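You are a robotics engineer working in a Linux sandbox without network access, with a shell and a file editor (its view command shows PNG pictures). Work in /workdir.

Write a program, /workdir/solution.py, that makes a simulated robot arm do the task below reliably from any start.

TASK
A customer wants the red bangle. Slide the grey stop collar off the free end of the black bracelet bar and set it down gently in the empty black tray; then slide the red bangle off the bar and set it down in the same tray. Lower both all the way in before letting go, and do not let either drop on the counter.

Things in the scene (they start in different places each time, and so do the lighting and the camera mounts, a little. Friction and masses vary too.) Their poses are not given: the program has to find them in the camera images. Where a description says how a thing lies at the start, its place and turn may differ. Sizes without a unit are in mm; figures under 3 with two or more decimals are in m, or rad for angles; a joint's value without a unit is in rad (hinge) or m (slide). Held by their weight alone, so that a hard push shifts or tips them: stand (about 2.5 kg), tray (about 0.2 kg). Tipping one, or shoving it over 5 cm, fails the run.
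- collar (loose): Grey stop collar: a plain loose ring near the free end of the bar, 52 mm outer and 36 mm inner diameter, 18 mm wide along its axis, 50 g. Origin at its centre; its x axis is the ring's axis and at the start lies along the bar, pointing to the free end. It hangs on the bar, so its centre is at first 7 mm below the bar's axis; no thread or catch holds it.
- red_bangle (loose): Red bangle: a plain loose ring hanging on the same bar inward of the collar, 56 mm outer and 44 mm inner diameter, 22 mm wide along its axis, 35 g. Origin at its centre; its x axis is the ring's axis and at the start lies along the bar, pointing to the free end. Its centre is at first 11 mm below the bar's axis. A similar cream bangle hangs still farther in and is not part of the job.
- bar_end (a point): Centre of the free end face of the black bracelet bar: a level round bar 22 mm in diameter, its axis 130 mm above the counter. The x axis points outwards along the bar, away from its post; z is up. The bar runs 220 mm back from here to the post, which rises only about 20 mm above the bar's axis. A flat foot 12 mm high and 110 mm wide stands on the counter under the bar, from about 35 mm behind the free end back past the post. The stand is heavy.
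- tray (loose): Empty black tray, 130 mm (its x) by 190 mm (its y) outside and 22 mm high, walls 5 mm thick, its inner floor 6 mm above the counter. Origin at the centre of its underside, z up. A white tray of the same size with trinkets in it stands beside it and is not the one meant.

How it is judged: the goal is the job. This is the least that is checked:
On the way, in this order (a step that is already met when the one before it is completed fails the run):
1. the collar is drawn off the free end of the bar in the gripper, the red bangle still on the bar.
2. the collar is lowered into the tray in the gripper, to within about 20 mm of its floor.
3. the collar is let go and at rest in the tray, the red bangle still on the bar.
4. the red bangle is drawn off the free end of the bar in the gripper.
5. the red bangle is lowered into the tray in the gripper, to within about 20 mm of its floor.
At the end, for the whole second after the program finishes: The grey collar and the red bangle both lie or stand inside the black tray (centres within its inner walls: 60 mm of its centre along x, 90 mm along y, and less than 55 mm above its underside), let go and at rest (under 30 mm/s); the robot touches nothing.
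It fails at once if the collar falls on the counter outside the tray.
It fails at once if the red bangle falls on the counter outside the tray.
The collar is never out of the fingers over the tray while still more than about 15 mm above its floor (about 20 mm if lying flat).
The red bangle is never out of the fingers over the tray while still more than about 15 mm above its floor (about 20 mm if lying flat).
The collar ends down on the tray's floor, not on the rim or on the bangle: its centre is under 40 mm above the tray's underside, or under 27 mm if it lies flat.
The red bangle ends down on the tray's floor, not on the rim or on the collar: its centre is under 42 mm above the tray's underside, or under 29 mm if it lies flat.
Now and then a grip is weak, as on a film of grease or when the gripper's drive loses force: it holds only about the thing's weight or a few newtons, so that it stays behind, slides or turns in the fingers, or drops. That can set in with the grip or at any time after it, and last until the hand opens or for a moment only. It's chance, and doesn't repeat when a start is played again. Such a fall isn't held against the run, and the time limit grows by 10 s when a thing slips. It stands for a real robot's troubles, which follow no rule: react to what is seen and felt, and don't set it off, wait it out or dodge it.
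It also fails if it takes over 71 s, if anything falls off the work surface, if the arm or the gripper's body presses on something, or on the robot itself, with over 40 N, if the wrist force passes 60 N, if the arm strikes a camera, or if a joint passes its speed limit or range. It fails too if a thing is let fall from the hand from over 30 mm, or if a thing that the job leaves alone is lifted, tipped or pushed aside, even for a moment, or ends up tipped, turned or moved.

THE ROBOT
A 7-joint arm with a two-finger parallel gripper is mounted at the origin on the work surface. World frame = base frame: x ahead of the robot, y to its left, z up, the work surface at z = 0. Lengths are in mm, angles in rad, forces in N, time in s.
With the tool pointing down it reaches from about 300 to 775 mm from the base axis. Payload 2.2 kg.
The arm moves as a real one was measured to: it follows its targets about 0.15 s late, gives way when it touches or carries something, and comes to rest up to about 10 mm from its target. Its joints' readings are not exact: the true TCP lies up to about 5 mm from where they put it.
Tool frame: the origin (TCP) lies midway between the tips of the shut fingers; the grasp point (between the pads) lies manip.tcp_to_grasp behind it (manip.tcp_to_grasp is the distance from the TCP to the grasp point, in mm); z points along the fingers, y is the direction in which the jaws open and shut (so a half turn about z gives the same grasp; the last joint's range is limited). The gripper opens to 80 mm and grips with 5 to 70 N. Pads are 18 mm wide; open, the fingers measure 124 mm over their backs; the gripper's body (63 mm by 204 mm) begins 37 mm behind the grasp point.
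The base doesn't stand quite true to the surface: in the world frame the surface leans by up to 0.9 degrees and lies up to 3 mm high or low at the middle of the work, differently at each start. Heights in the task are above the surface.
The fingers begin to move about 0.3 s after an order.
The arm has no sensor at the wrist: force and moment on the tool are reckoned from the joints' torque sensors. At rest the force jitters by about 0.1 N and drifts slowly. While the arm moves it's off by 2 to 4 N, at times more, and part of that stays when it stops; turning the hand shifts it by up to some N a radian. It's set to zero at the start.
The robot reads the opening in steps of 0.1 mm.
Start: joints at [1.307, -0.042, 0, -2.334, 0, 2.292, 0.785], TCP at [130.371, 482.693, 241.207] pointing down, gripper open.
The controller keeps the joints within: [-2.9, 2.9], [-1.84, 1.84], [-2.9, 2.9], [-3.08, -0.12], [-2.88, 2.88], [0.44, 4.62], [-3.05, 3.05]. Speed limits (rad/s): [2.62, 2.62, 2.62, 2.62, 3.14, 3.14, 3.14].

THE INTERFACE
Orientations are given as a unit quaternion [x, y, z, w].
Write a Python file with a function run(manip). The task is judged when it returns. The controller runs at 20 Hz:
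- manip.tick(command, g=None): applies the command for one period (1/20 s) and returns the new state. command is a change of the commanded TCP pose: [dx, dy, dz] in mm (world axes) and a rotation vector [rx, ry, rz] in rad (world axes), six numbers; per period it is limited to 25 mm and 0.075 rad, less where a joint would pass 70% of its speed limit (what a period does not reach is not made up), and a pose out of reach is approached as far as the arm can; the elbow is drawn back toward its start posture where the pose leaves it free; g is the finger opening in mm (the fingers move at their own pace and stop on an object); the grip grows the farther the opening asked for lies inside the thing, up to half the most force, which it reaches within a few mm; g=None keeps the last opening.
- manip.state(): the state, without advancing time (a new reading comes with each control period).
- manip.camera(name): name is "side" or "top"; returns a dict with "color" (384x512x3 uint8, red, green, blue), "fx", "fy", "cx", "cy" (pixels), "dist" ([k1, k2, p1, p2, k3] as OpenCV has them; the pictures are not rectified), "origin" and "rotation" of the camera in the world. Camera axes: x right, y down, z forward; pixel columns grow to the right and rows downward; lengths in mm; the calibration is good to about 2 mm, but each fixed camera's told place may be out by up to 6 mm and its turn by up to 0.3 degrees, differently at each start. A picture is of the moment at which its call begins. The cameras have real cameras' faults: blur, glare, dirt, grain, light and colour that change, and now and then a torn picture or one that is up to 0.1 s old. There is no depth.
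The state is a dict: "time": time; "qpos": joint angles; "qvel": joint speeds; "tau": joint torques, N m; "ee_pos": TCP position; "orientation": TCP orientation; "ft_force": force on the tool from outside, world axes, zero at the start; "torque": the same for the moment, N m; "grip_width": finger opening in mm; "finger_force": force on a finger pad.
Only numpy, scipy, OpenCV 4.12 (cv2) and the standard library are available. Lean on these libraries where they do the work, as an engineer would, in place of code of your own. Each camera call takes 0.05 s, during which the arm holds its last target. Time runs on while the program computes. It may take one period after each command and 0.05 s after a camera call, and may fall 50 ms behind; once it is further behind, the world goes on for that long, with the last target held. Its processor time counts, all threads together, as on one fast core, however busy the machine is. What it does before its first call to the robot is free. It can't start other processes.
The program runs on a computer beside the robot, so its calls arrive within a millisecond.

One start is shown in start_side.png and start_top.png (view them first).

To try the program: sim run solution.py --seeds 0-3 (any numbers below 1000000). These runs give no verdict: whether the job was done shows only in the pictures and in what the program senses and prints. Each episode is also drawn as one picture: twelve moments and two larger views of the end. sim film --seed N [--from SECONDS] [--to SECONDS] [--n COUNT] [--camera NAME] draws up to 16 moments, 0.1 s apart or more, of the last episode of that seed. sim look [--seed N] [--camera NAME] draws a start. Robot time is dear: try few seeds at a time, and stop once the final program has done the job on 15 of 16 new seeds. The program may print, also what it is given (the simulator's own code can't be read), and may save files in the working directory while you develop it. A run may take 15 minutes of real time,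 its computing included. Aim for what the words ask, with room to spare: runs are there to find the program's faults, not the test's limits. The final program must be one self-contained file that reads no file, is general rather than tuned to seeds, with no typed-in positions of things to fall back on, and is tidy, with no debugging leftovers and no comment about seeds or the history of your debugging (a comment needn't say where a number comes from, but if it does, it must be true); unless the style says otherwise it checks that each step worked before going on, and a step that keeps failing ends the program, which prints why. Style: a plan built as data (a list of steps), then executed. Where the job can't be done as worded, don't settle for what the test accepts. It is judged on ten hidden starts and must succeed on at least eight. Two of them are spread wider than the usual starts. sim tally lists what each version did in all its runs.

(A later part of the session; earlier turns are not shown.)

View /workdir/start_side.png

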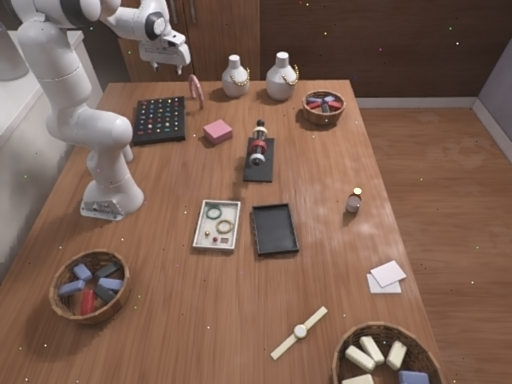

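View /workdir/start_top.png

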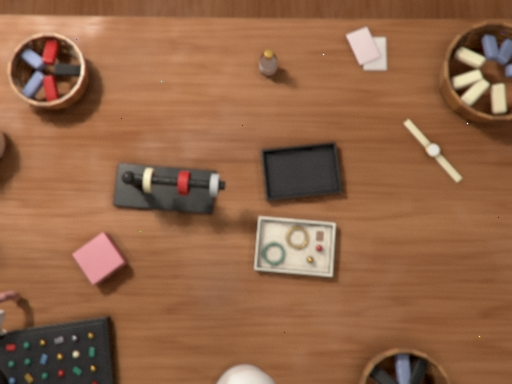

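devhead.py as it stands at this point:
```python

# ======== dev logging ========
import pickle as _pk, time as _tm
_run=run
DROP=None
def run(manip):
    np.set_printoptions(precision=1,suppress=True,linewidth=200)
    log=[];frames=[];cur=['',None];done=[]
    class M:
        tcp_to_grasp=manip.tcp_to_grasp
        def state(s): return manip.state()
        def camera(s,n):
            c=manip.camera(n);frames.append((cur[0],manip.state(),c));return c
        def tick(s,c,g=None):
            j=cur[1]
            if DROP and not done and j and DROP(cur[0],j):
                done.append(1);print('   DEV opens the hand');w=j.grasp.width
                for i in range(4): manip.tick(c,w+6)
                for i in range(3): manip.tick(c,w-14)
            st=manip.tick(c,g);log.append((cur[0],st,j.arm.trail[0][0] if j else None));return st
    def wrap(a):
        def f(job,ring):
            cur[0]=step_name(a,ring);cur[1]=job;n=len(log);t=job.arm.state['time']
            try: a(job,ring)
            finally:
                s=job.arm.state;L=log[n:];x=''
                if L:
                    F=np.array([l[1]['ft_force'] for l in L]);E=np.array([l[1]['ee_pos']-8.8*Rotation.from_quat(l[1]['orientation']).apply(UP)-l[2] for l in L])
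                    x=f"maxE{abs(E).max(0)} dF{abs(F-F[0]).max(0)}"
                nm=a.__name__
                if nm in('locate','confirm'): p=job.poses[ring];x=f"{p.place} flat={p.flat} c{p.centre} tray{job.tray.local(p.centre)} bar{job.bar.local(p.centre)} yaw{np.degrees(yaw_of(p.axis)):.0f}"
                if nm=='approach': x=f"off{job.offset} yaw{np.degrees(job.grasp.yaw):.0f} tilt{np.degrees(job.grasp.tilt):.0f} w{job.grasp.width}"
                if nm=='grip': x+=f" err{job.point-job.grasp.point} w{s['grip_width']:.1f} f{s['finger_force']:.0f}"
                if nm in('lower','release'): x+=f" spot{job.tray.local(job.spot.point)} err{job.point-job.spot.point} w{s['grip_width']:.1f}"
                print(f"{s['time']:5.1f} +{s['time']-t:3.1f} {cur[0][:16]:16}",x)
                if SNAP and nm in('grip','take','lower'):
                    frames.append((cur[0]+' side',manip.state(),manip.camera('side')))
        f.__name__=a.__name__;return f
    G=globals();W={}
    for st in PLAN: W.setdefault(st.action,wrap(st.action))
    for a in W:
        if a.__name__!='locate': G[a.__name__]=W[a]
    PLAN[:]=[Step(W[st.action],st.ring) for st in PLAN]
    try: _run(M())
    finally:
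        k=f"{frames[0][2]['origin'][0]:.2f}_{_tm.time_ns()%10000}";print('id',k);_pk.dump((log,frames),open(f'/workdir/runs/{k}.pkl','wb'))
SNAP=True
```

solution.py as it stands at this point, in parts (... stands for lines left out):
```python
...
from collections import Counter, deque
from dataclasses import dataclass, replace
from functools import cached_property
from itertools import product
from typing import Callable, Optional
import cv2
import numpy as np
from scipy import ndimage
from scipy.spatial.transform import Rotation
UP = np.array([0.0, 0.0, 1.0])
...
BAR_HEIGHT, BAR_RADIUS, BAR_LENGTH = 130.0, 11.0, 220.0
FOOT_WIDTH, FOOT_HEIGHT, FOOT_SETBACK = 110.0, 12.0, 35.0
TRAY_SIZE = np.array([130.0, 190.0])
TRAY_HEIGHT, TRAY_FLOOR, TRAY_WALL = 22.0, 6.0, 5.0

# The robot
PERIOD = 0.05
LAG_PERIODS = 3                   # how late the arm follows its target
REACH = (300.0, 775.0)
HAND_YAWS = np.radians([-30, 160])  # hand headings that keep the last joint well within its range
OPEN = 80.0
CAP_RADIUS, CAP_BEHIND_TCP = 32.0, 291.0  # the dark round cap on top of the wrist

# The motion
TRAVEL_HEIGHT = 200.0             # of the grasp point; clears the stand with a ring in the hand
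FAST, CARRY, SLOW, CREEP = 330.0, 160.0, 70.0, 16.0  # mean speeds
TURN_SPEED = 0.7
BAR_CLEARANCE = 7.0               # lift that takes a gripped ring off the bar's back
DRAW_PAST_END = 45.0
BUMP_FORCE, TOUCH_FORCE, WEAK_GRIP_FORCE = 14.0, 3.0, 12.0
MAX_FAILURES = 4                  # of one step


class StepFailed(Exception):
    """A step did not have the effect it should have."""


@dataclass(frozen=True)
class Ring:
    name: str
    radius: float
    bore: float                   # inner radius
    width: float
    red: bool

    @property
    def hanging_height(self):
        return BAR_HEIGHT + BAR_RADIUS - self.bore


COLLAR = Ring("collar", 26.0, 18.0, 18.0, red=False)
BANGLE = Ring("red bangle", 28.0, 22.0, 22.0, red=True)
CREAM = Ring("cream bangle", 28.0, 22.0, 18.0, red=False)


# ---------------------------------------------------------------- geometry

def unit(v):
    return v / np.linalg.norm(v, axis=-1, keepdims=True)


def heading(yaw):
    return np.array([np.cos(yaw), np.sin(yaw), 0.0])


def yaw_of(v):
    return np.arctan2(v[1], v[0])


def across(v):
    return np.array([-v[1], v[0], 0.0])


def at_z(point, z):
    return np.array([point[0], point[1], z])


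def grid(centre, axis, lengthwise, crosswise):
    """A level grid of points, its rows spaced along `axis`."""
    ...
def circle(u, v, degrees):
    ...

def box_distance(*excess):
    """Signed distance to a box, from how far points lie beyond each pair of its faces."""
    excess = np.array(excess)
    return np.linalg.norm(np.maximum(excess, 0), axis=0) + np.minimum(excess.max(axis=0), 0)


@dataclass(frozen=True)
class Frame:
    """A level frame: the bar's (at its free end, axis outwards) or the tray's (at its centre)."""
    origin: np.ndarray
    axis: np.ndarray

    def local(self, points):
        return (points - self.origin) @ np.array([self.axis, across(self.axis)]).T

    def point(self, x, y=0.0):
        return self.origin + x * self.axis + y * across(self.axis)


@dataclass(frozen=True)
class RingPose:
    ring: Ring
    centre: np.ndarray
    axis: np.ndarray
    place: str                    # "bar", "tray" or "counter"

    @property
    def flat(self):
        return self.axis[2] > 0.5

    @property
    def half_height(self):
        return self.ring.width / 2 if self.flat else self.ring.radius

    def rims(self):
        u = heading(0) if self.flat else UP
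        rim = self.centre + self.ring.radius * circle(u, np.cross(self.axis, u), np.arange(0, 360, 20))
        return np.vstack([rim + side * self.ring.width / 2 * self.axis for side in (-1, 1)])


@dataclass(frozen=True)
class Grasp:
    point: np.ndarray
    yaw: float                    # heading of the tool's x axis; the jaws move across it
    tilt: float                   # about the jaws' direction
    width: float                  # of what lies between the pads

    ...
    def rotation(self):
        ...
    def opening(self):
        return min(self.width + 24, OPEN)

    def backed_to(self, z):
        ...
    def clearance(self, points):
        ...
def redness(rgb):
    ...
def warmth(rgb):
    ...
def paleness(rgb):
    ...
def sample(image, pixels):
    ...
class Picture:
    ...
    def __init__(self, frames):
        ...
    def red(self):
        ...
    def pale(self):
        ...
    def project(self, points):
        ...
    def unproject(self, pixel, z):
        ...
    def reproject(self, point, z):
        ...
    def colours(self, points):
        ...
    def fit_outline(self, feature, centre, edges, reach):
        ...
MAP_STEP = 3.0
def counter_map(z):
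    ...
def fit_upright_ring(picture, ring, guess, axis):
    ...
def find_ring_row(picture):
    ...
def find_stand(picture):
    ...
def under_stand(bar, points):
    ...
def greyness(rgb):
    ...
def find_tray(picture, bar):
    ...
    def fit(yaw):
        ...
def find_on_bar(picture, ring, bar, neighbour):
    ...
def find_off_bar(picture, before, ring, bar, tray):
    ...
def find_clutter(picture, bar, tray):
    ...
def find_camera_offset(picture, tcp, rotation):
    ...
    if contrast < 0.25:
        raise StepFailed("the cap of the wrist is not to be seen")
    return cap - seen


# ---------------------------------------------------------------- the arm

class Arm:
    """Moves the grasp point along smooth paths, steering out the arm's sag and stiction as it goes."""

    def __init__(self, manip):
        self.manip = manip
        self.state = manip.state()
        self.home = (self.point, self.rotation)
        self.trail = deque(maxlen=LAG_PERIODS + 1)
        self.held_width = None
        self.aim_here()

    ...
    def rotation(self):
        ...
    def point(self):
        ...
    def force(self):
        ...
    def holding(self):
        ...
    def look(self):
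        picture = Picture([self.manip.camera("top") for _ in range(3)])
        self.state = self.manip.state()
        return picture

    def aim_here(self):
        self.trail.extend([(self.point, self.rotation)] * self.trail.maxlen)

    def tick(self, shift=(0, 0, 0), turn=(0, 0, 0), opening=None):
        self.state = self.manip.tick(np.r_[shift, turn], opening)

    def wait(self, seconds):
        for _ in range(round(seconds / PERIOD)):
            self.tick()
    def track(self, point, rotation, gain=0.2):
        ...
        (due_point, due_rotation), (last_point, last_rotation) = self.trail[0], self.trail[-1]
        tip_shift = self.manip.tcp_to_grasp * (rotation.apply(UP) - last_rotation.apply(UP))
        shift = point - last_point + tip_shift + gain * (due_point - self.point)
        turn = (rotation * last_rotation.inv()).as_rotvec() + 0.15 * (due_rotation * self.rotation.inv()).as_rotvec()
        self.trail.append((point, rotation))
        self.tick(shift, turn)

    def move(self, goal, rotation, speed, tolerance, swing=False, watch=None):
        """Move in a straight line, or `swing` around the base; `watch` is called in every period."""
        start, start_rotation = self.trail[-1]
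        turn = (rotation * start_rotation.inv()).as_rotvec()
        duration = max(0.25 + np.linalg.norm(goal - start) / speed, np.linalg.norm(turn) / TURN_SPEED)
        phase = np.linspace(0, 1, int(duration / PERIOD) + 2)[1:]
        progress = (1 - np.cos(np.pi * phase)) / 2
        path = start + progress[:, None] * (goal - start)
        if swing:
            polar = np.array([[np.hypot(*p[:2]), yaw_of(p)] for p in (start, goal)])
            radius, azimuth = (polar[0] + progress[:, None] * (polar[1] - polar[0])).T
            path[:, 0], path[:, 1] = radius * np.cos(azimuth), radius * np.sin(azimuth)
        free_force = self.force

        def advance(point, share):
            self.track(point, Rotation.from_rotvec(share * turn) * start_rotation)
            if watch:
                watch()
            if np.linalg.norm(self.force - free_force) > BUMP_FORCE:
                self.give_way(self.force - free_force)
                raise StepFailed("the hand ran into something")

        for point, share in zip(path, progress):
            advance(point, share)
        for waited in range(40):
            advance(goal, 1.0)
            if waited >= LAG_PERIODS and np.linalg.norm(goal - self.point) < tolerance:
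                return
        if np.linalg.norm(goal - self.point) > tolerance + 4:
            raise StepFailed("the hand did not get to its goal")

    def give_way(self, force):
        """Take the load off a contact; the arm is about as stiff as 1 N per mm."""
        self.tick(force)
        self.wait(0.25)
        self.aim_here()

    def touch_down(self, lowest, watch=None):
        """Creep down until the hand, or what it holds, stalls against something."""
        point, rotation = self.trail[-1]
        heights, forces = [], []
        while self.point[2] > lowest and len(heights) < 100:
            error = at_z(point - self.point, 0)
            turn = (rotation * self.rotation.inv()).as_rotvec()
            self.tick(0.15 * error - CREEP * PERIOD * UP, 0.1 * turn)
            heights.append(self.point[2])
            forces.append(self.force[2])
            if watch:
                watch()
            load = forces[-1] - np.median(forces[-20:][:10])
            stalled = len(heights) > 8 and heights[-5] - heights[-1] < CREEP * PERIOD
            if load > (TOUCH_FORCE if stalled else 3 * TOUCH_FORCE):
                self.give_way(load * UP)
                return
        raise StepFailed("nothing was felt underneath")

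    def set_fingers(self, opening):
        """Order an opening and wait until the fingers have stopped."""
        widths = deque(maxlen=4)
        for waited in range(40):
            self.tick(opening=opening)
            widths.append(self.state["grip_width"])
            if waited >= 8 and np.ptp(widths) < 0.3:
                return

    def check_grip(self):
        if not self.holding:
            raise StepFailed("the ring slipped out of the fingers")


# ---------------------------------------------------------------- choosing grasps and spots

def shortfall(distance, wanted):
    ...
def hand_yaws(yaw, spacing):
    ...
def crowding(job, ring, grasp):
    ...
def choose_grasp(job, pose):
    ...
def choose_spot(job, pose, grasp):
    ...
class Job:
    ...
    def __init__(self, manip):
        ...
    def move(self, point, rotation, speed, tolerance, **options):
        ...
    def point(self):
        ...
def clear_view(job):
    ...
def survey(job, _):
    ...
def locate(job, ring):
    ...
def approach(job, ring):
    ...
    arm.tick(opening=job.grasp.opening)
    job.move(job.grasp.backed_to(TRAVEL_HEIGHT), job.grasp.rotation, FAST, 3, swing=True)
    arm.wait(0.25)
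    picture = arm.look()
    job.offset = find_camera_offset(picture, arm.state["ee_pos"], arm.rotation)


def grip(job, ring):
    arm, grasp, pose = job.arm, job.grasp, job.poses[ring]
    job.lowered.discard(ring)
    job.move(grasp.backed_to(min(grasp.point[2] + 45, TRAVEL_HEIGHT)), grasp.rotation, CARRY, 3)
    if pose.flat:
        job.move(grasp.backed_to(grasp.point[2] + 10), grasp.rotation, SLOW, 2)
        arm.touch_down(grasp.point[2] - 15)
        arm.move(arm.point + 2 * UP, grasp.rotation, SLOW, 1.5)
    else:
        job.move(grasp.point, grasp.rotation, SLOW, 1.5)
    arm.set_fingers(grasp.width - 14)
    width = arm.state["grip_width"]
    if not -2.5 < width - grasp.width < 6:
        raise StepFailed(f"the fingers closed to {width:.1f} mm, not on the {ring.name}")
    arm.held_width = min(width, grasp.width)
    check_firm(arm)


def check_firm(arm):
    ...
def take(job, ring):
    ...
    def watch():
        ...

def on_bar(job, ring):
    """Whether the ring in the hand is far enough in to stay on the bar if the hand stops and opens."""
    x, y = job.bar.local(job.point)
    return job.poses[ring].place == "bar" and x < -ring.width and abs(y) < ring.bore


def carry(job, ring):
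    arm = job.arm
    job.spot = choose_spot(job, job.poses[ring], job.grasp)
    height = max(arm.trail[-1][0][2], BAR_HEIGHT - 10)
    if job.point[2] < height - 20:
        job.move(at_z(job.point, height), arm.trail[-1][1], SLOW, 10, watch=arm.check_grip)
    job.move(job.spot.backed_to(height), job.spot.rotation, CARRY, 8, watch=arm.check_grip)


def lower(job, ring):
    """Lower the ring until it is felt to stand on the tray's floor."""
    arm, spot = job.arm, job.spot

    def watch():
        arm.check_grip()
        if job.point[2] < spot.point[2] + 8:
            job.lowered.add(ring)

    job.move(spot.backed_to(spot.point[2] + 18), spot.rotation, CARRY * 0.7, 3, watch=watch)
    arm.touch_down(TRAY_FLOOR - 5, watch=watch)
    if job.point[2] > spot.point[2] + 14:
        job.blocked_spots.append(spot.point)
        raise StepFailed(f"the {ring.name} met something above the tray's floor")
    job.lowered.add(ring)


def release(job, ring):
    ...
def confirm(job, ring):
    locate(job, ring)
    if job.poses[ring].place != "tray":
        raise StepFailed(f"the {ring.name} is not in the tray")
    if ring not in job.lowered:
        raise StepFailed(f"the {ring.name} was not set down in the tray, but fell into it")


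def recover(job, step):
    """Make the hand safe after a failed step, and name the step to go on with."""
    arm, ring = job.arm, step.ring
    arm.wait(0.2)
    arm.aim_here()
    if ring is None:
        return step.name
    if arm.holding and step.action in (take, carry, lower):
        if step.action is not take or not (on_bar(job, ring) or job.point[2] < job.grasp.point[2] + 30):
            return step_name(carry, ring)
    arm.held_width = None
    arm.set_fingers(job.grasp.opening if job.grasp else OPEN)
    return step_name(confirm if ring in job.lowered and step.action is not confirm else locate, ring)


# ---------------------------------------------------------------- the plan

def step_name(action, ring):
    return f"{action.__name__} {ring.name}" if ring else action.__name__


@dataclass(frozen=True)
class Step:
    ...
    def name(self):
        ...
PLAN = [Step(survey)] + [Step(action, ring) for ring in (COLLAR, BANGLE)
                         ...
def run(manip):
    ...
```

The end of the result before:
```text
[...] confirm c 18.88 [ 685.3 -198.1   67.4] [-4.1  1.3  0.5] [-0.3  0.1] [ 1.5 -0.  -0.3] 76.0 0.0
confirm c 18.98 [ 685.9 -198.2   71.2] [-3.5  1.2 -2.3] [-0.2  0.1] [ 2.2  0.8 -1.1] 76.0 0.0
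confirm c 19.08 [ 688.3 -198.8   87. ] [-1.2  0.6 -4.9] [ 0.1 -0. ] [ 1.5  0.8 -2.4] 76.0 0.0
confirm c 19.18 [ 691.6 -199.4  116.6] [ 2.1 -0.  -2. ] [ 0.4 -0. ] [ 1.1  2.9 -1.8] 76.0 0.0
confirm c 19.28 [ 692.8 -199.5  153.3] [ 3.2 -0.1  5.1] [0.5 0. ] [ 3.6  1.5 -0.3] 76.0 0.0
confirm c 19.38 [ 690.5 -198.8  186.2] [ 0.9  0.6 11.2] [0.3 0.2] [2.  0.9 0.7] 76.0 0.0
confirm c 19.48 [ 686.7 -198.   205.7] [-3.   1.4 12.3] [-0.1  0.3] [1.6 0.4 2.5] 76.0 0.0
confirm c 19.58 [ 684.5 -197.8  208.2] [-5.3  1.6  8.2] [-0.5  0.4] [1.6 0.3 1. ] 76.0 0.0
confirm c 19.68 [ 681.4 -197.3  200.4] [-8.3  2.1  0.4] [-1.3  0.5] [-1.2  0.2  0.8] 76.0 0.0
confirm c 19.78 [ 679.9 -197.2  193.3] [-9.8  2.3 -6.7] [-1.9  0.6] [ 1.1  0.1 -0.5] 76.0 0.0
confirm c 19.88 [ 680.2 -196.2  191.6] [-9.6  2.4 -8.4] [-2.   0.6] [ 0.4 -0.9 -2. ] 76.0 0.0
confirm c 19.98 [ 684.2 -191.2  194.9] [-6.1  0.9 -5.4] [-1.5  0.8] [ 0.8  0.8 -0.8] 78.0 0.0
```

```bash
cd /workdir; cat > a5.py <<'E'
import pickle
from solution import *
np.set_printoptions(precision=4,suppress=True,linewidth=200)
LINKS=[(0,333,0),(0,0,-90),(0,316,90),(82.5,0,90),(-82.5,384,-90),(0,0,90),(88,0,90)]
def fk(q):
    p=np.zeros(3);R=np.eye(3);P=[];Z=[]
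    for (a,d,al),t in zip(LINKS,q):
        p=p+a*R[:,0];R=R@Rotation.from_euler('XZ',[np.radians(al),t]).as_matrix();p=p+d*R[:,2];P.append(p);Z.append(R[:,2])
    return np.array(P),np.array(Z),R
log=pickle.load(open('data/ex1.pkl','rb'))[0]
for s in log[::100]:
    P,Z,R=fk(s['qpos']);print((s['ee_pos']-P[-1])@R,s['qpos'])
A=[];b=[];E=[];V=[]
for i in range(3,len(log)):
    s=log[i]
    if s['tag'] in('touch','wait','rel'):continue
    P,Z,R=fk(s['qpos']);J=np.cross(Z,s['ee_pos']-P).T
    e=log[i-3]['cmd']-s['ee_pos']
    w=np.abs(s['qvel'][[1,3]]).min()>0.01
    if w: A.append(np.hstack([J*np.tanh(s['qvel']/0.01),J*s['qvel'],J[:,[1,3]]]));b.append(e)
A=np.vstack(A);b=np.concatenate(b);lam=np.diag([300]*7+[30]*7+[100]*2)
x=np.linalg.lstsq(np.vstack([A,lam]),np.r_[b,np.zeros(16)],rcond=None)[0];print(x[:7],x[7:14],x[14:],b.std(),(b-A@x).std())
E
python3 a5.py
```

```text
[ -0.   -0.  219.2] [ 1.3069 -0.0423  0.0001 -2.3364 -0.      2.2923  0.7854]
[  0.   -0.  219.2] [ 0.2635  0.0061 -0.2675 -2.6057 -0.0036  2.6049 -0.837 ]
[  0.   -0.  219.2] [ 0.162  -0.1061  0.0572 -2.6026  0.0103  2.535  -0.6451]
[  0.   -0.  219.2] [ 0.1986  0.085   0.0244 -2.6007  0.0042  2.6904 -0.6132]
[  0.   -0.  219.2] [-0.1899  0.2576 -0.1462 -2.3621  0.0466  2.6262 -1.0979]
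[  0.   -0.  219.2] [-0.3036  0.4846 -0.0291 -2.3042  0.0579  2.7927 -1.0991]
[  0.   -0.  219.2] [ 0.0143 -0.1237  0.2672 -2.6155  0.0376  2.5245 -0.4987]
[ 0.0043  0.0061  0.0022  0.0055 -0.0024  0.0062 -0.    ] [-0.0345  0.0483 -0.0081  0.0366  0.0503  0.1649  0.    ] [-0.0068 -0.0037] 4.90620835391092 2.1464323951686417
```

```bash
cd /workdir; python3 - <<'E'
s=open('solution.py').read()
s=s.replace('''CAP_RADIUS, CAP''','''LINKS = [(0, 0, 333), (0, -90, 0), (0, 90, 316), (82.5, 90, 0),  # modified DH: length, twist (deg), offset
         (-82.5, -90, 384), (0, 90, 0), (88, 90, 0)]
STICTION = np.array([0.003, 0.005, 0.002, 0.005, 0.004, 0.007, 0.004])  # how far friction holds each joint back
CAP_RADIUS, CAP''',1)
s=s.replace('''class Arm:
''','''def jacobian(angles, tcp):
    """The TCP's shift and turn per radian of each joint."""
    origin, axes, columns = np.zeros(3), np.eye(3), []
    for (length, twist, offset), angle in zip(LINKS, angles):
        origin = origin + length * axes[:, 0]
        axes = axes @ Rotation.from_euler("XZ", [np.radians(twist), angle]).as_matrix()
        origin = origin + offset * axes[:, 2]
        columns.append(np.r_[np.cross(axes[:, 2], tcp - origin), axes[:, 2]])
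    return np.array(columns).T


class Arm:
''',1)
s=s.replace('''        self.held_width = None
        self.aim_here()
''','''        self.lead = np.zeros(len(LINKS))
        self.held_width = None
        self.aim_here()
''',1)
a=s.index('    def tick(self');b=s.index('    def move(self, goal')
s=s[:a]+'''    def tick(self, command=(0, 0, 0, 0, 0, 0), opening=None):
        self.state = self.manip.tick(np.array(command, float), opening)

    def wait(self, seconds):
        for _ in range(round(seconds / PERIOD)):
            self.tick()

    def drive(self, motion, correction):
        """One period of motion, with each joint's target led in its direction of travel to offset friction."""
        matrix = jacobian(self.state["qpos"], self.state["ee_pos"])
        lead = np.clip(self.lead + np.linalg.pinv(matrix) @ (4 * motion + correction), -STICTION, STICTION)
        self.tick(motion + correction + matrix @ (lead - self.lead))
        self.lead = lead

    def error(self, point, rotation):
        return np.r_[point - self.point, (rotation * self.rotation.inv()).as_rotvec()]

    def track(self, point, rotation):
        """Advance the path to this pose for one period, and correct a share of the error left so far."""
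        last_point, last_rotation = self.trail[-1]
        tip_shift = self.manip.tcp_to_grasp * (rotation.apply(UP) - last_rotation.apply(UP))
        motion = np.r_[point - last_point + tip_shift, (rotation * last_rotation.inv()).as_rotvec()]
        correction = CORRECTION * self.error(*self.trail[0])
        self.trail.append((point, rotation))
        self.drive(motion, correction)

'''+s[b:]
s=s.replace("self.tick(force)","self.tick(np.r_[force, 0, 0, 0])")
s=s.replace('''            error = at_z(point - self.point, 0)
            turn = (rotation * self.rotation.inv()).as_rotvec()
            self.tick(0.15 * error - CREEP * PERIOD * UP, 0.1 * turn)
''','''            drift = self.error(at_z(point, self.point[2]), rotation)
            self.drive(np.r_[-CREEP * PERIOD * UP, 0, 0, 0], CORRECTION * drift)
''')
s=s.replace("TURN_SPEED = 0.7\n","TURN_SPEED = 0.7\nCORRECTION = 0.13                 # share of the tracking error that is corrected in each period\n")
s=s.replace("min(self.width + 24, OPEN)","min(self.width + 28, OPEN)")
open('solution.py','w').write(s)
d=open('devhead.py').read()
d=d.replace("j.arm.trail[0][0] if j else None));","j.arm.trail[0][0] if j else None,np.array(c)));")
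open('devhead.py','w').write(d)
E
sed -i 's/(n,s,due)/(n,s,due,c)/' a4.py; cat solution.py devhead.py > dev.py; sim run dev.py --seeds 2
cat > a6.py <<'E'
import pickle,sys,glob
from solution import *
np.set_printoptions(precision=4,suppress=True,linewidth=200)
for pat in sys.argv[1:]:
    log,frames=pickle.load(open(glob.glob('runs/'+pat+'*')[0],'rb'))
    p=log[0][1]['ee_pos'].copy();R=Rotation.from_quat(log[0][1]['orientation']);C=[]
    for n,s,due,c in log: p=p+c[:3];R=Rotation.from_rotvec(c[3:])*R;C.append((p,R))
    E=[];V=[]
    for i in range(3,len(log)):
        s=log[i][1];p,R=C[i-3];J=jacobian(s['qpos'],s['ee_pos'])
        E.append(np.linalg.pinv(J)@np.r_[p-s['ee_pos'],(R*Rotation.from_quat(s['orientation']).inv()).as_rotvec()]);V.append(s['qvel'])
    E=np.array(E);V=np.array(V)
    for j in range(7):
        m=abs(V[:,j])>0.015;A=np.c_[np.sign(V[m,j]),V[m,j],np.ones(m.sum())];x=np.linalg.lstsq(A,E[m,j],rcond=None)[0];print(j+1,m.sum(),x,(E[m,j]-A@x).std().round(4))
E
python3 a6.py 294.17
```

```text
seed 2: ran (43.22 s, 0.92 s of it while the program computed)
  peaks (forces smoothed over 0.04 s; joint_speed as a share of its limit): {'wrist_N': 3.73, 'joint_speed': 0.35}
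  printed:
      0.1 +0.1 survey           
      1.0 +0.9 locate collar    bar flat=False c[550.4   7.8 123. ] tray[-135.5  132.6] bar[-26.7   0.4] yaw-107
      4.3 +3.3 approach collar  off[-5.6  0.3  0. ] yaw73 tilt0 w52.0
      8.7 +4.4 grip collar      maxE[2.8 3.6 4. ] dF[4.  2.2 3.4] err[0.6 0.2 0. ] w51.8 f35
     10.8 +2.1 take collar      maxE[1.6 3.5 1.6] dF[2.4 2.2 2.5]
     12.5 +1.6 carry collar     maxE[6.5 1.9 7.8] dF[4.  2.3 1.9]
     15.7 +3.2 lower collar     maxE[ 5.3  1.2 20. ] dF[2.8 3.3 6.5] spot[ -0. -40.] err[ 0.7 -0.  -1.8] w51.8
     16.6 +0.9 release collar   maxE[0.1 0.  0.4] dF[1.5 1.  1.1] spot[ -0. -40.] err[ 0.6  0.  -2.2] w79.9
     21.8 +5.1 confirm collar   tray flat=False c[ 673.6 -173.5   32. ] tray[  1.6 -38.5] bar[111.6 170.4] yaw84
     22.0 +0.2 locate red bangl bar flat=False c[573.1  89.3 119. ] tray[-119.2  215.6] bar[-111.4   -1.2] yaw-107
     25.1 +3.1 approach red ban off[-6.  -0.2  0. ] yaw73 tilt0 w56.0
     27.9 +2.7 grip red bangle  maxE[4.8 3.1 4.3] dF[1.7 2.9 3.6] err[2.2 0.7 0.7] w56.2 f35
     31.5 +3.6 take red bangle  maxE[5.6 1.9 2.3] dF[3.  2.4 2.8]
     33.0 +1.5 carry red bangle maxE[6.6 3.1 8.4] dF[4.9 3.3 2.2]
     36.0 +3.0 lower red bangle maxE[ 5.8  1.2 19.4] dF[2.5 2.7 9. ] spot[ 0. 40.] err[ 4.9 -0.6  2.6] w56.2
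     36.9 +0.9 release red bang maxE[0.2 0.1 0.1] dF[1.2 0.7 0.7] spot[ 0. 40.] err[ 5.  -0.6  2.7] w79.9
     41.8 +4.9 confirm red bang tray flat=False c[683.6 -93.   34. ] tray[ 5.3 42.6] bar[ 31.6 157. ] yaw87
    41.8 s: the collar and the red bangle are in the black tray.
    id 294.17_7759
seed 2 drawn, picture: /workdir/pics/film_10_2.png
1 run
1 501 [ 0.0008 -0.0047  0.0033] 0.0054
2 504 [ 0.0146  0.0444 -0.0082] 0.0085
3 408 [-0.0018 -0.0291 -0.0003] 0.0063
4 430 [ 0.0103  0.079  -0.0092] 0.0128
5 189 [ 0.0138  0.0911 -0.0006] 0.0061
6 395 [0.0242 0.0331 0.0007] 0.0126
7 341 [0.0158 0.0127 0.0001] 0.0067
```

```bash
cd /workdir; cat >> a6.py <<'E'
    print('max step',max(np.linalg.norm(l[3][:3]) for l in log),max(np.linalg.norm(l[3][3:]) for l in log))
    H=1000;W=1800;im=np.full((H,W,3),255,np.uint8);x=np.linspace(0,W-1,len(E))
    for k,j in enumerate([0,1,3,4,5,6]):
        y0=80+k*160;cv2.line(im,(0,y0),(W,y0),(200,200,200));cv2.putText(im,f'q{j+1}',(0,y0-40),0,.6,(0,0,0))
        for dd in(-20,20):cv2.line(im,(0,y0+dd),(W,y0+dd),(235,235,235))
        cv2.polylines(im,[np.c_[x,y0-E[:,j]*2000].astype(np.int32)],False,(0,0,255));cv2.polylines(im,[np.c_[x,y0-np.clip(V[:,j],-.4,.4)*150].astype(np.int32)],False,(255,0,0))
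    cv2.imwrite('o.png',im)
E
python3 a6.py 294.17|tail -1
```

View /workdir/o.png

```text
max step 25.63375155443707 0.01568285055882624
```

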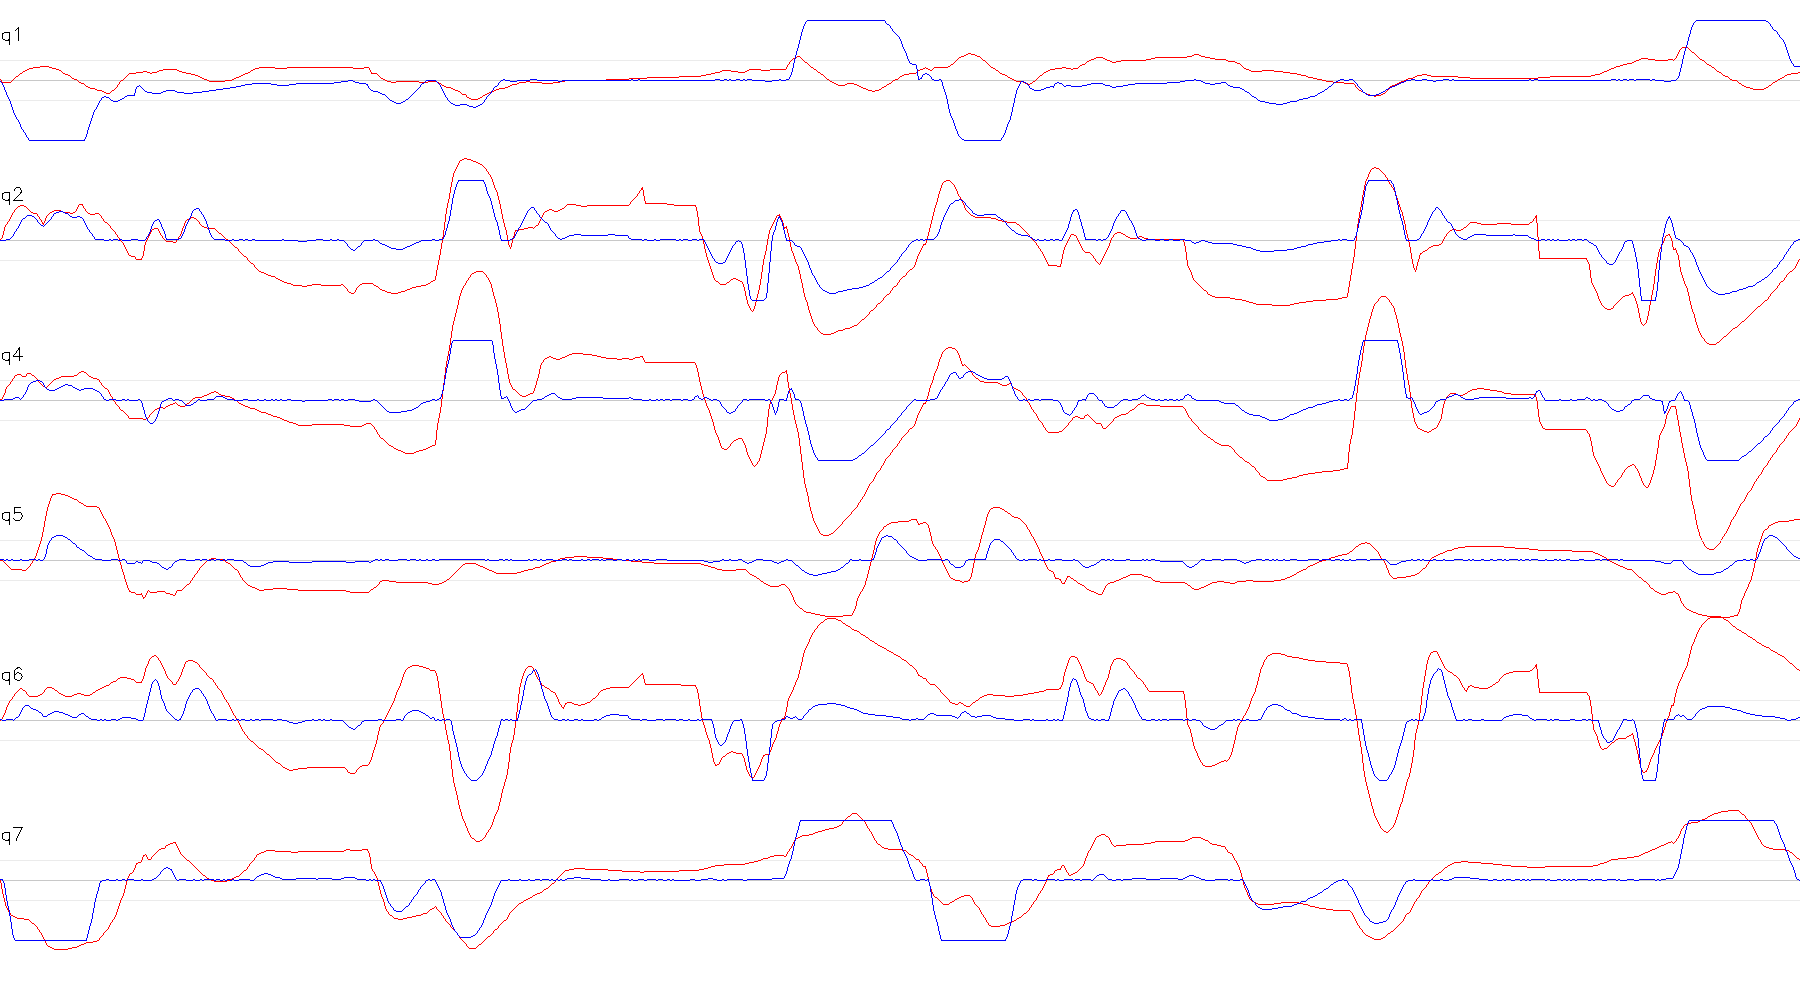

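```bash
cd /workdir; cat > a7.py <<'E'
import pickle,sys,glob
from solution import *
from scipy.optimize import least_squares
np.set_printoptions(precision=3,suppress=True,linewidth=200)
log,frames=pickle.load(open(glob.glob('runs/'+sys.argv[1]+'*')[0],'rb'))
p=log[0][1]['ee_pos'].copy();R=Rotation.from_quat(log[0][1]['orientation']);C=[]
for n,s,due,c in log: p=p+c[:3]*min(1,25/max(1e-9,np.linalg.norm(c[:3])));R=Rotation.from_rotvec(c[3:])*R;C.append((p,R))
E=[];V=[];Js=[]
for i in range(3,len(log)):
    s=log[i][1];p,R=C[i-3];J=jacobian(s['qpos'],s['ee_pos']);J[:3]/=1000
    E.append(np.r_[(p-s['ee_pos'])/1000,(R*Rotation.from_quat(s['orientation']).inv()).as_rotvec()]);V.append(s['qvel']);Js.append(J)
E=np.array(E);V=np.array(V);Js=np.array(Js)
m=(abs(V[:,[1,3,5]]).min(1)>0.008)&(abs(V).max(1)<.6);print(m.sum())
def pred(x):
    kx=np.r_[[1000]*3,[x[0]]*3];K=np.einsum('nij,i,nik->njk',Js,kx,Js)+np.eye(7)*x[1]
    return np.einsum('nij,nj->ni',Js,np.linalg.solve(K,(x[2:9]*np.tanh(V/.008)+x[9:16]*V)[...,None])[...,0])
w=np.r_[[1000]*3,[200]*3]
r=least_squares(lambda x:np.r_[((pred(x)-E)*w)[m].ravel(),x[9:]*2,(x[2:9]-.5)*3],np.r_[15,30,np.ones(7),np.zeros(7)],loss='soft_l1');print(r.x);print((E*w)[m].std(0),((pred(r.x)-E)*w)[m].std(0))
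E
python3 a7.py 294.17
```

```text
167
[-21.066  93.861   0.686   3.147  -1.374   2.266   0.754   2.346   1.086  -3.721   1.036  -0.594   7.861  -0.848   4.129  -0.182]
[5.029 3.353 3.622 2.711 3.606 3.585] [1.747 1.863 1.41  1.582 0.541 1.215]
```

```bash
cd /workdir; cat >> a7.py <<'E'
for kr in (5,15,30):
  for kq in (np.array([40,30,50,25,35,25,10.]),np.ones(7)*30,np.ones(7)*10,np.ones(7)*60):
    K=np.einsum('nij,i,nik->njk',Js,np.r_[[750]*3,[kr]*3],Js)+np.diag(kq);G=Js@np.linalg.inv(K)
    for name,A in (('c',G*np.tanh(V/.008)[:,None]),('cv',np.concatenate([G*np.tanh(V/.008)[:,None],G*V[:,None],E[...,None]*0+np.einsum('nij,nj->ni',Js,V)[...,None]],2))):
        A=A*w[:,None];x=np.linalg.lstsq(A[m].reshape(-1,A.shape[2]),(E*w)[m].ravel(),rcond=None)[0];print(kr,kq[0],name,x.round(1),(A@x-E*w)[m].std(0).round(1))
E
python3 a7.py 294.17
```

```text
167
[-21.066  93.861   0.686   3.147  -1.374   2.266   0.754   2.346   1.086  -3.721   1.036  -0.594   7.861  -0.848   4.129  -0.182]
[5.029 3.353 3.622 2.711 3.606 3.585] [1.747 1.863 1.41  1.582 0.541 1.215]
5 40.0 c [-0.2  1.8 -2.1  0.8  0.6  1.   0.3] [2.3 2.1 1.6 1.3 1.1 1.2]
5 40.0 cv [ 1.1  1.4 -0.7  0.8  0.9  0.8  0.4 -4.1  5.4  0.   1.7 -0.5  1.7  0.  -0. ] [1.8 1.2 1.4 1.2 1.3 1.2]
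5 30.0 c [-0.2  1.8 -1.5  1.   0.5  1.2  0.8] [2.2 2.1 1.6 1.3 1.  1.2]
5 30.0 cv [ 0.7  1.4 -0.7  0.9  0.7  1.   0.9 -2.3  5.3  0.3  2.5 -0.3  2.   0.1 -0. ] [1.7 1.3 1.5 1.2 1.2 1.2]
5 10.0 c [-0.1  1.3 -0.5  0.1  0.2  0.5  0.4] [2.9 2.5 1.4 1.4 1.9 1.2]
5 10.0 cv [ 0.2  1.  -0.3  0.2  0.3  0.4  0.4 -1.6  4.3 -2.5 -1.1  0.1  1.5  0.  -0. ] [2.7 1.6 1.4 1.5 1.7 1.2]
5 60.0 c [-0.3  2.3 -2.1  1.7  0.9  2.1  1.4] [2.2 2.  1.7 1.3 0.6 1.2]
5 60.0 cv [ 1.3  1.8 -0.6  1.4  1.3  1.8  1.6 -0.4  7.5  4.3  7.6 -0.2  4.8  1.  -0. ] [1.4 1.1 1.4 1.1 0.8 1.2]
15 40.0 c [-0.6  1.9 -2.4  0.8  0.9  1.1  0.6] [2.3 2.  1.8 1.3 1.  1.2]
15 40.0 cv [ 1.2  1.4 -0.6  0.8  1.1  1.   0.6 -5.   6.1  0.2  1.5  1.   2.   0.2 -0. ] [1.8 1.1 1.5 1.2 1.1 1.1]
15 30.0 c [-0.5  1.9 -1.8  0.9  0.7  1.3  1.1] [2.3 2.  1.8 1.4 0.9 1.2]
15 30.0 cv [ 0.8  1.4 -0.7  0.9  0.9  1.1  1.2 -3.6  5.9  0.2  2.2  0.7  2.3  0.2 -0. ] [1.8 1.2 1.5 1.2 1.  1.2]
15 10.0 c [-0.4  1.5 -0.7  0.2  0.4  0.6  0.6] [2.8 2.4 1.6 1.5 1.7 1.2]
15 10.0 cv [ 0.2  1.1 -0.3  0.3  0.5  0.5  0.6 -4.   4.7 -4.1 -0.9  0.9  1.5  0.3 -0. ] [2.4 1.4 1.5 1.5 1.6 1.2]
15 60.0 c [-0.7  2.4 -2.4  1.6  1.2  2.2  1.7] [2.3 2.  1.9 1.3 0.6 1.2]
15 60.0 cv [ 1.3  1.8 -0.6  1.4  1.5  1.9  2.  -0.7  8.2  4.6  7.2  1.   5.2  1.1 -0. ] [1.5 1.  1.5 1.1 0.8 1.2]
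30 40.0 c [-1.   2.  -2.8  0.7  1.   1.2  0.9] [2.4 2.  2.  1.5 1.  1.2]
30 40.0 cv [ 1.1  1.4 -0.6  0.8  1.2  1.1  0.9 -5.3  6.9  0.5  1.2  3.5  2.4  0.6 -0. ] [1.9 1.2 1.7 1.2 1.  1.2]
30 30.0 c [-1.   2.  -2.2  0.8  1.   1.4  1.4] [2.5 2.  2.  1.5 1.  1.2]
30 30.0 cv [ 0.8  1.4 -0.6  0.9  1.1  1.2  1.5 -4.8  6.6  0.1  1.8  2.7  2.8  0.7 -0. ] [1.9 1.2 1.7 1.3 1.  1.2]
30 10.0 c [-0.7  1.6 -1.1  0.3  0.5  0.7  0.8] [2.8 2.3 1.8 1.7 1.5 1.5]
30 10.0 cv [ 0.4  1.1 -0.3  0.4  0.6  0.6  0.7 -7.   5.1 -5.  -0.9  2.3  1.7  1.  -0. ] [2.2 1.4 1.6 1.5 1.4 1.3]
30 60.0 c [-1.1  2.4 -2.7  1.5  1.5  2.3  2.1] [2.4 2.  2.1 1.3 0.8 1.2]
30 60.0 cv [ 1.2  1.8 -0.6  1.4  1.8  2.   2.4 -0.7  9.2  5.1  6.6  3.3  5.9  1.5 -0. ] [1.6 1.  1.7 1.2 0.8 1.2]
```

```bash
cd /workdir; python3 - <<'E'
s=open('solution.py').read()
a=s.index('STICTION =');b=s.index('CAP_RADIUS, CAP')
s=s[:a]+'''JOINT_FRICTION = 1e3 * np.array([0.7, 1.3, 0.5, 0.8, 0.8, 1.0, 1.0])  # N mm
JOINT_STIFFNESS = 3e4 * np.eye(7)                                    # N mm per rad
TOOL_STIFFNESS = np.diag([0.75] * 3 + [1.5e4] * 3)                   # N per mm, N mm per rad
'''+s[b:]
a=s.index('    def drive');b=s.index('    def error')
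s=s[:a]+'''    def drive(self, motion, correction):
        """One period of motion, with the target led by as much as the joints' friction holds the tool back."""
        matrix = jacobian(self.state["qpos"], self.state["ee_pos"])
        joint_steps = np.linalg.pinv(matrix) @ (motion + 0.3 * correction)
        self.joint_senses = np.clip(self.joint_senses + joint_steps / 0.002, -1, 1)
        stiffness = JOINT_STIFFNESS + matrix.T @ TOOL_STIFFNESS @ matrix
        lead = matrix @ np.linalg.solve(stiffness, JOINT_FRICTION * self.joint_senses)
        self.tick(motion + correction + lead - self.lead)
        self.lead = lead

'''+s[b:]
s=s.replace("        self.lead = np.zeros(len(LINKS))\n","        self.joint_senses, self.lead = np.zeros(7), np.zeros(6)\n")
s=s.replace("330.0, 160.0","310.0, 160.0")
open('solution.py','w').write(s)
E
cat solution.py devhead.py > dev.py; sim run dev.py --seeds 1,5
```

```text
seed 1: ran (43.63 s, 1.62 s of it while the program computed)
  peaks (forces smoothed over 0.04 s; joint_speed as a share of its limit): {'wrist_N': 4.49, 'joint_speed': 0.42}
  printed:
      0.2 +0.2 survey           
      1.6 +1.4 locate collar    bar flat=False c[588.2  -6.2 123. ] tray[-103.3  141.6] bar[-34.7  -0.3] yaw-71
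      5.6 +4.0 approach collar  off[ 5.9 -5.8  0. ] yaw109 tilt0 w52.0
      8.7 +3.1 grip collar      maxE[5.6 2.3 4.5] dF[3.8 1.5 2.2] err[3.2 0.6 0.6] w51.3 f35
     10.9 +2.2 take collar      maxE[3.6 4.  1.4] dF[3.9 2.7 3.8]
     12.3 +1.3 carry collar     maxE[4.4 3.6 3.4] dF[3.2 4.6 2.2]
     15.6 +3.3 lower collar     maxE[ 4.6  2.2 21.8] dF[2.2 2.3 5. ] spot[ -0. -40.] err[-0.5  0.6 -3.7] w51.3
     16.5 +0.9 release collar   maxE[0.2 0.1 0.8] dF[1.4 0.8 0.7] spot[ -0. -40.] err[-0.3  0.7 -4.3] w79.9
     21.9 +5.4 confirm collar   tray flat=False c[ 685.4 -188.2   32. ] tray[  3.3 -35. ] bar[169.   32.9] yaw85
     22.1 +0.3 locate red bangl bar flat=False c[564.4  60.9 119. ] tray[-130.7  207.4] bar[-105.9   -1.2] yaw-71
     25.6 +3.4 approach red ban off[ 5.  -6.1  0. ] yaw109 tilt0 w56.0
     28.7 +3.1 grip red bangle  maxE[4.9 2.4 5.1] dF[3.1 2.3 1.8] err[3.  0.7 1.2] w56.0 f35
     32.0 +3.3 take red bangle  maxE[3.7 3.5 1.4] dF[3.5 3.9 2.5]
     33.0 +1.0 carry red bangle maxE[5.2 4.8 5.3] dF[1.7 4.3 1.8]
     36.2 +3.2 lower red bangle maxE[ 5.4  4.3 19.9] dF[2.9 2.8 6.4] spot[ 0. 40.] err[ 0.3  1.6 -1.7] w55.9
     37.0 +0.9 release red bang maxE[0.5 0.3 1. ] dF[1.3 2.1 1.8] spot[ 0. 40.] err[-0.3  1.3 -2.8] w79.9
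     42.3 +5.2 confirm red bang tray flat=False c[ 681.9 -108.8   34. ] tray[-4.4 44. ] bar[92.7 55.2] yaw88
    42.3 s: the collar and the red bangle are in the black tray.
    id 301.54_5206
seed 5: ran (47.25 s, 0.9 s of it while the program computed)
  peaks (forces smoothed over 0.04 s; joint_speed as a share of its limit): {'wrist_N': 4.5, 'joint_speed': 0.32}
  printed:
      0.1 +0.1 survey           
      1.0 +0.8 locate collar    bar flat=False c[466.6 122.  123. ] tray[-103.8  391.3] bar[-40.9  -0.5] yaw-99
      4.4 +3.4 approach collar  off[0.8 1.6 0. ] yaw81 tilt0 w52.0
      8.2 +3.8 grip collar      maxE[4.7 1.7 4.8] dF[2.9 2.8 2.4] err[1.  0.7 1.6] w51.8 f35
     10.5 +2.3 take collar      maxE[1.5 3.2 1.7] dF[2.6 1.9 3.1]
     13.3 +2.8 carry collar     maxE[2.2 2.5 1.6] dF[3.1 3.  2.4]
     17.1 +3.8 lower collar     maxE[ 3.7  3.8 23.3] dF[3.  3.5 6.3] spot[ -0. -40.] err[ 0.8 -0.7 -5.1] w52.0
     18.1 +0.9 release collar   maxE[0.3 0.3 0.2] dF[0.4 0.3 1.7] spot[ -0. -40.] err[ 1.  -0.9 -4.9] w79.9
     23.5 +5.4 confirm collar   tray flat=False c[ 515.7 -316.5   32. ] tray[ -1.7 -38. ] bar[385.4 113.4] yaw81
     23.7 +0.2 locate red bangl bar flat=False c[479.1 201.7 119. ] tray[-101.2  471.9] bar[-121.5   -0.2] yaw-99
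     26.6 +2.9 approach red ban off[0.8 2.  0. ] yaw81 tilt0 w56.0
     30.1 +3.4 grip red bangle  maxE[4.1 1.6 5.3] dF[3.7 3.4 2.2] err[2.3 1.1 1. ] w56.2 f35
     33.5 +3.4 take red bangle  maxE[2.9 1.9 2.1] dF[4.  3.5 3.3]
     35.8 +2.3 carry red bangle maxE[1.8 2.6 1.8] dF[1.6 1.7 3.3]
     39.8 +3.9 lower red bangle maxE[ 4.   3.1 23.4] dF[2.8 3.9 5. ] spot[ 0. 40.] err[ 0.6 -0.5 -5.3] w56.2
     40.6 +0.9 release red bang maxE[0.4 0.1 0.8] dF[0.7 0.9 1. ] spot[ 0. 40.] err[ 0.3 -0.4 -6. ] w79.9
     45.9 +5.2 confirm red bang tray flat=False c[ 525.7 -232.9   34. ] tray[-1.9 46.2] bar[301.3 110.9] yaw81
    45.9 s: the collar and the red bangle are in the black tray.
    id 296.34_5515
seed 1 drawn, picture: /workdir/pics/film_12_1.png
seed 5 drawn, picture: /workdir/pics/film_12_5.png
2 run
```

```bash
cd /workdir; python3 - <<'E'
s=open('solution.py').read()
def rep(a,b):
    global s
    assert a in s,a
    s=s.replace(a,b,1)
rep("[0.7, 1.3, 0.5, 0.8, 0.8, 1.0, 1.0]","[0.5, 1.1, 0.4, 0.7, 0.7, 0.9, 0.9]")
rep("14.0, 3.0, 12.0","14.0, 4.5, 12.0")
rep('''        for waited in range(40):
            advance(goal, 1.0)
            if waited >= LAG_PERIODS and np.linalg.norm(goal - self.point) < tolerance:
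                return
        if np.linalg.norm(goal - self.point) > tolerance + 4:
''','''        misses = []
        for _ in range(30):
            advance(goal, 1.0)
            misses.append(np.linalg.norm(goal - self.point))
            if len(misses) > LAG_PERIODS and max(misses[-3:]) < tolerance:
                return
        if misses[-1] > tolerance + 4:
''')
rep("heights[-5] - heights[-1] < CREEP * PERIOD","heights[-6] - heights[-1] < CREEP * PERIOD")
rep("else 3 * TOUCH_FORCE","else 2 * TOUCH_FORCE")
rep('''            raise StepFailed("the ring slipped out of the fingers")
''','''            raise StepFailed("the ring slipped out of the fingers")

    def check_grip_force(self):
        if self.state["finger_force"] < WEAK_GRIP_FORCE:
            raise StepFailed("the grip is weak")
''')
a=s.index("def grip(job");b=s.index("def carry(job")
s=s[:a]+'''def descend(job, ring):
    """Bring the open fingers to either side of the ring; for a flat one, feel for what it lies on."""
    arm, grasp = job.arm, job.grasp
    job.move(grasp.backed_to(grasp.point[2] + 45), grasp.rotation, CARRY, 6)
    if job.poses[ring].flat:
        job.move(grasp.backed_to(grasp.point[2] + 12), grasp.rotation, SLOW, 3)
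        arm.touch_down(grasp.point[2] - 15)
        arm.move(arm.point + 3 * UP, grasp.rotation, SLOW, 2)
    else:
        job.move(grasp.point, grasp.rotation, SLOW, 2.5)


def grip(job, ring):
    arm, grasp = job.arm, job.grasp
    job.lowered.discard(ring)
    arm.set_fingers(grasp.width - 14)
    width = arm.state["grip_width"]
    if not -2.5 < width - grasp.width < 6:
        raise StepFailed(f"the fingers closed to {width:.1f} mm, not on the {ring.name}")
    arm.held_width = min(width, grasp.width)
    arm.check_grip_force()


def over_bar(job, ring):
    """Whether the held ring is far enough in to stay on the bar if the hand opens."""
    return job.poses[ring].place == "bar" and job.bar.local(job.point)[0] < -ring.width / 2 - 4


def take(job, ring):
    """Draw the ring off the free end of the bar, or lift it from where it fell."""
    arm, grasp = job.arm, job.grasp

    def watch():
        arm.check_grip()
        if over_bar(job, ring):
            arm.check_grip_force()

    if job.poses[ring].place == "bar":
        height = grasp.point[2] + BAR_CLEARANCE
        legs = [(at_z(job.bar.point(job.bar.local(job.point)[0]), height), SLOW, 3),
                (at_z(job.bar.point(DRAW_PAST_END), height), SLOW, 6)]
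    else:
        legs = [(grasp.backed_to(job.point[2] + 25), SLOW, 8), (grasp.backed_to(TRAVEL_HEIGHT), CARRY, 10)]
    for point, speed, tolerance in legs:
        job.move(point, grasp.rotation, speed, tolerance, watch=watch)


'''+s[b:]
a=s.index("def carry(job");b=s.index("def lower(job")
s=s[:a]+'''def carry(job, ring):
    """Bring the ring over a free spot in the tray."""
    arm = job.arm
    job.spot = choose_spot(job, job.poses[ring], job.grasp)
    height = BAR_HEIGHT if job.poses[ring].place == "bar" else TRAVEL_HEIGHT
    if job.point[2] < height - 20:
        job.move(at_z(job.point, height), arm.rotation, SLOW, 10, watch=arm.check_grip)
    job.move(job.spot.backed_to(height), job.spot.rotation, CARRY, 8, watch=arm.check_grip)


'''+s[b:]
a=s.index("def recover(job");b=s.index("# ---------------------------------------------------------------- the plan")
s=s[:a]+'''def review(job, _):
    """Make sure that setting down the bangle has left the collar where it belongs."""
    confirm(job, COLLAR)


def recover(job, step):
    """Make the hand safe after a failed step, and return the step to go on with."""
    arm, ring = job.arm, step.ring
    arm.wait(0.2)
    arm.aim_here()
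    if ring is None or step.action is release:
        return step
    held = arm.holding
    if held and step.action in (carry, lower):
        return Step(carry, ring)
    if held and step.action is take and not over_bar(job, ring):
        return step
    arm.held_width = None
    if step.action in (grip, take, carry, lower):
        arm.set_fingers(job.grasp.opening)
    if held and step.action is grip:
        return step
    return Step(confirm if step.action is lower and ring in job.lowered else locate, ring)


'''+s[b:]
a=s.index("def step_name")
s=s[:a]+'''@dataclass(frozen=True)
class Step:
    action: Callable
    ring: Optional[Ring] = None

    def __str__(self):
        return self.action.__name__ + (f" {self.ring.name}" if self.ring else "")


PLAN = [
    Step(survey),
    *(Step(action, ring)
      for ring in (COLLAR, BANGLE)
      for action in (locate, approach, descend, grip, take, carry, lower, release, confirm)),
    Step(review),
]


def run(manip):
    job = Job(manip)
    failures = Counter()
    index = 0
    while index < len(PLAN):
        step = PLAN[index]
        try:
            step.action(job, step.ring)
            index += 1
        except StepFailed as reason:
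            failures[step] += 1
            print(f"{job.arm.state['time']:.1f} s: '{step}' failed: {reason}.")
            if failures[step] >= MAX_FAILURES:
                print(f"Stopping, because '{step}' keeps failing.")
                return
            index = PLAN.index(recover(job, step))
    print(f"{job.arm.state['time']:.1f} s: the collar and the red bangle are in the black tray.")
'''
open('solution.py','w').write(s)
d=open('devhead.py').read()
d=d.replace("step_name(a,ring)","str(Step(a,ring))").replace("if a.__name__!='locate': G[a.__name__]=W[a]","G[a.__name__]=W[a]")
d=d.replace("if DROP and not done and j and DROP(cur[0],j):\n                done.append(1)","if DROP and cur[0][-6:] not in done and j and DROP(cur[0],j):\n                done.append(cur[0][-6:])")
d=d.replace("nm=='grip': x+=","nm in('grip','descend'): x+=")
open('devhead.py','w').write(d)
E
(cat solution.py devhead.py; echo "DROP=lambda n,j:(n=='carry collar' and j.bar.local(j.point)[0]>70) or (n=='take red bangle' and j.bar.local(j.point)[0]>-70)") > dev.py; sim run dev.py --seeds 4
```

```text
seed 4: ran (18.74 s, 0.54 s of it while the program computed)
  peaks (forces smoothed over 0.04 s; joint_speed as a share of its limit): {'wrist_N': 1.34, 'joint_speed': 0.33}
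  printed:
      0.1 +0.1 survey           
      0.7 +0.5 locate collar    bar flat=False c[467.8  88.9 123. ] tray[-91.7 286.4] bar[-27.1  -0.3] yaw-107
      4.2 +3.5 approach collar  off[3.7 2.1 0. ] yaw73 tilt0 w52.0
      6.0 +1.8 descend collar   maxE[5.9 0.9 4.6] dF[2.  2.1 2.2] err[ 0.1 -0.2 -2.1] w80.1 f0
      6.8 +0.8 grip collar      maxE[0.8 0.5 2. ] dF[0.5 2.  2.5] err[ 0.8  0.5 -1.9] w51.8 f35
      9.2 +2.3 take collar      maxE[3.4 3.1 2.4] dF[2.1 5.  4.6]
       DEV opens the hand
     10.5 +1.4 carry collar     maxE[26.5 61.   2.8] dF[1.8 1.6 2.3]
    10.5 s: 'carry collar' failed: the ring slipped out of the fingers.
     16.3 +4.6 locate collar    bar flat=False c[467.8  88.9 123. ] tray[-91.7 286.4] bar[-27.1  -0.3] yaw-107
    16.3 s: 'locate collar' failed: the collar is nowhere to be seen.
     16.7 +0.1 locate collar    bar flat=False c[467.8  88.9 123. ] tray[-91.7 286.4] bar[-27.1  -0.3] yaw-107
    16.7 s: 'locate collar' failed: the collar is nowhere to be seen.
     17.0 +0.2 locate collar    bar flat=False c[467.8  88.9 123. ] tray[-91.7 286.4] bar[-27.1  -0.3] yaw-107
    17.0 s: 'locate collar' failed: the collar is nowhere to be seen.
     17.4 +0.1 locate collar    bar flat=False c[467.8  88.9 123. ] tray[-91.7 286.4] bar[-27.1  -0.3] yaw-107
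    17.4 s: 'locate collar' failed: the collar is nowhere to be seen.
    Stopping, because 'locate collar' keeps failing.
    id 298.14_9417
seed 4 drawn, picture: /workdir/pics/film_13_4.png
1 run
```

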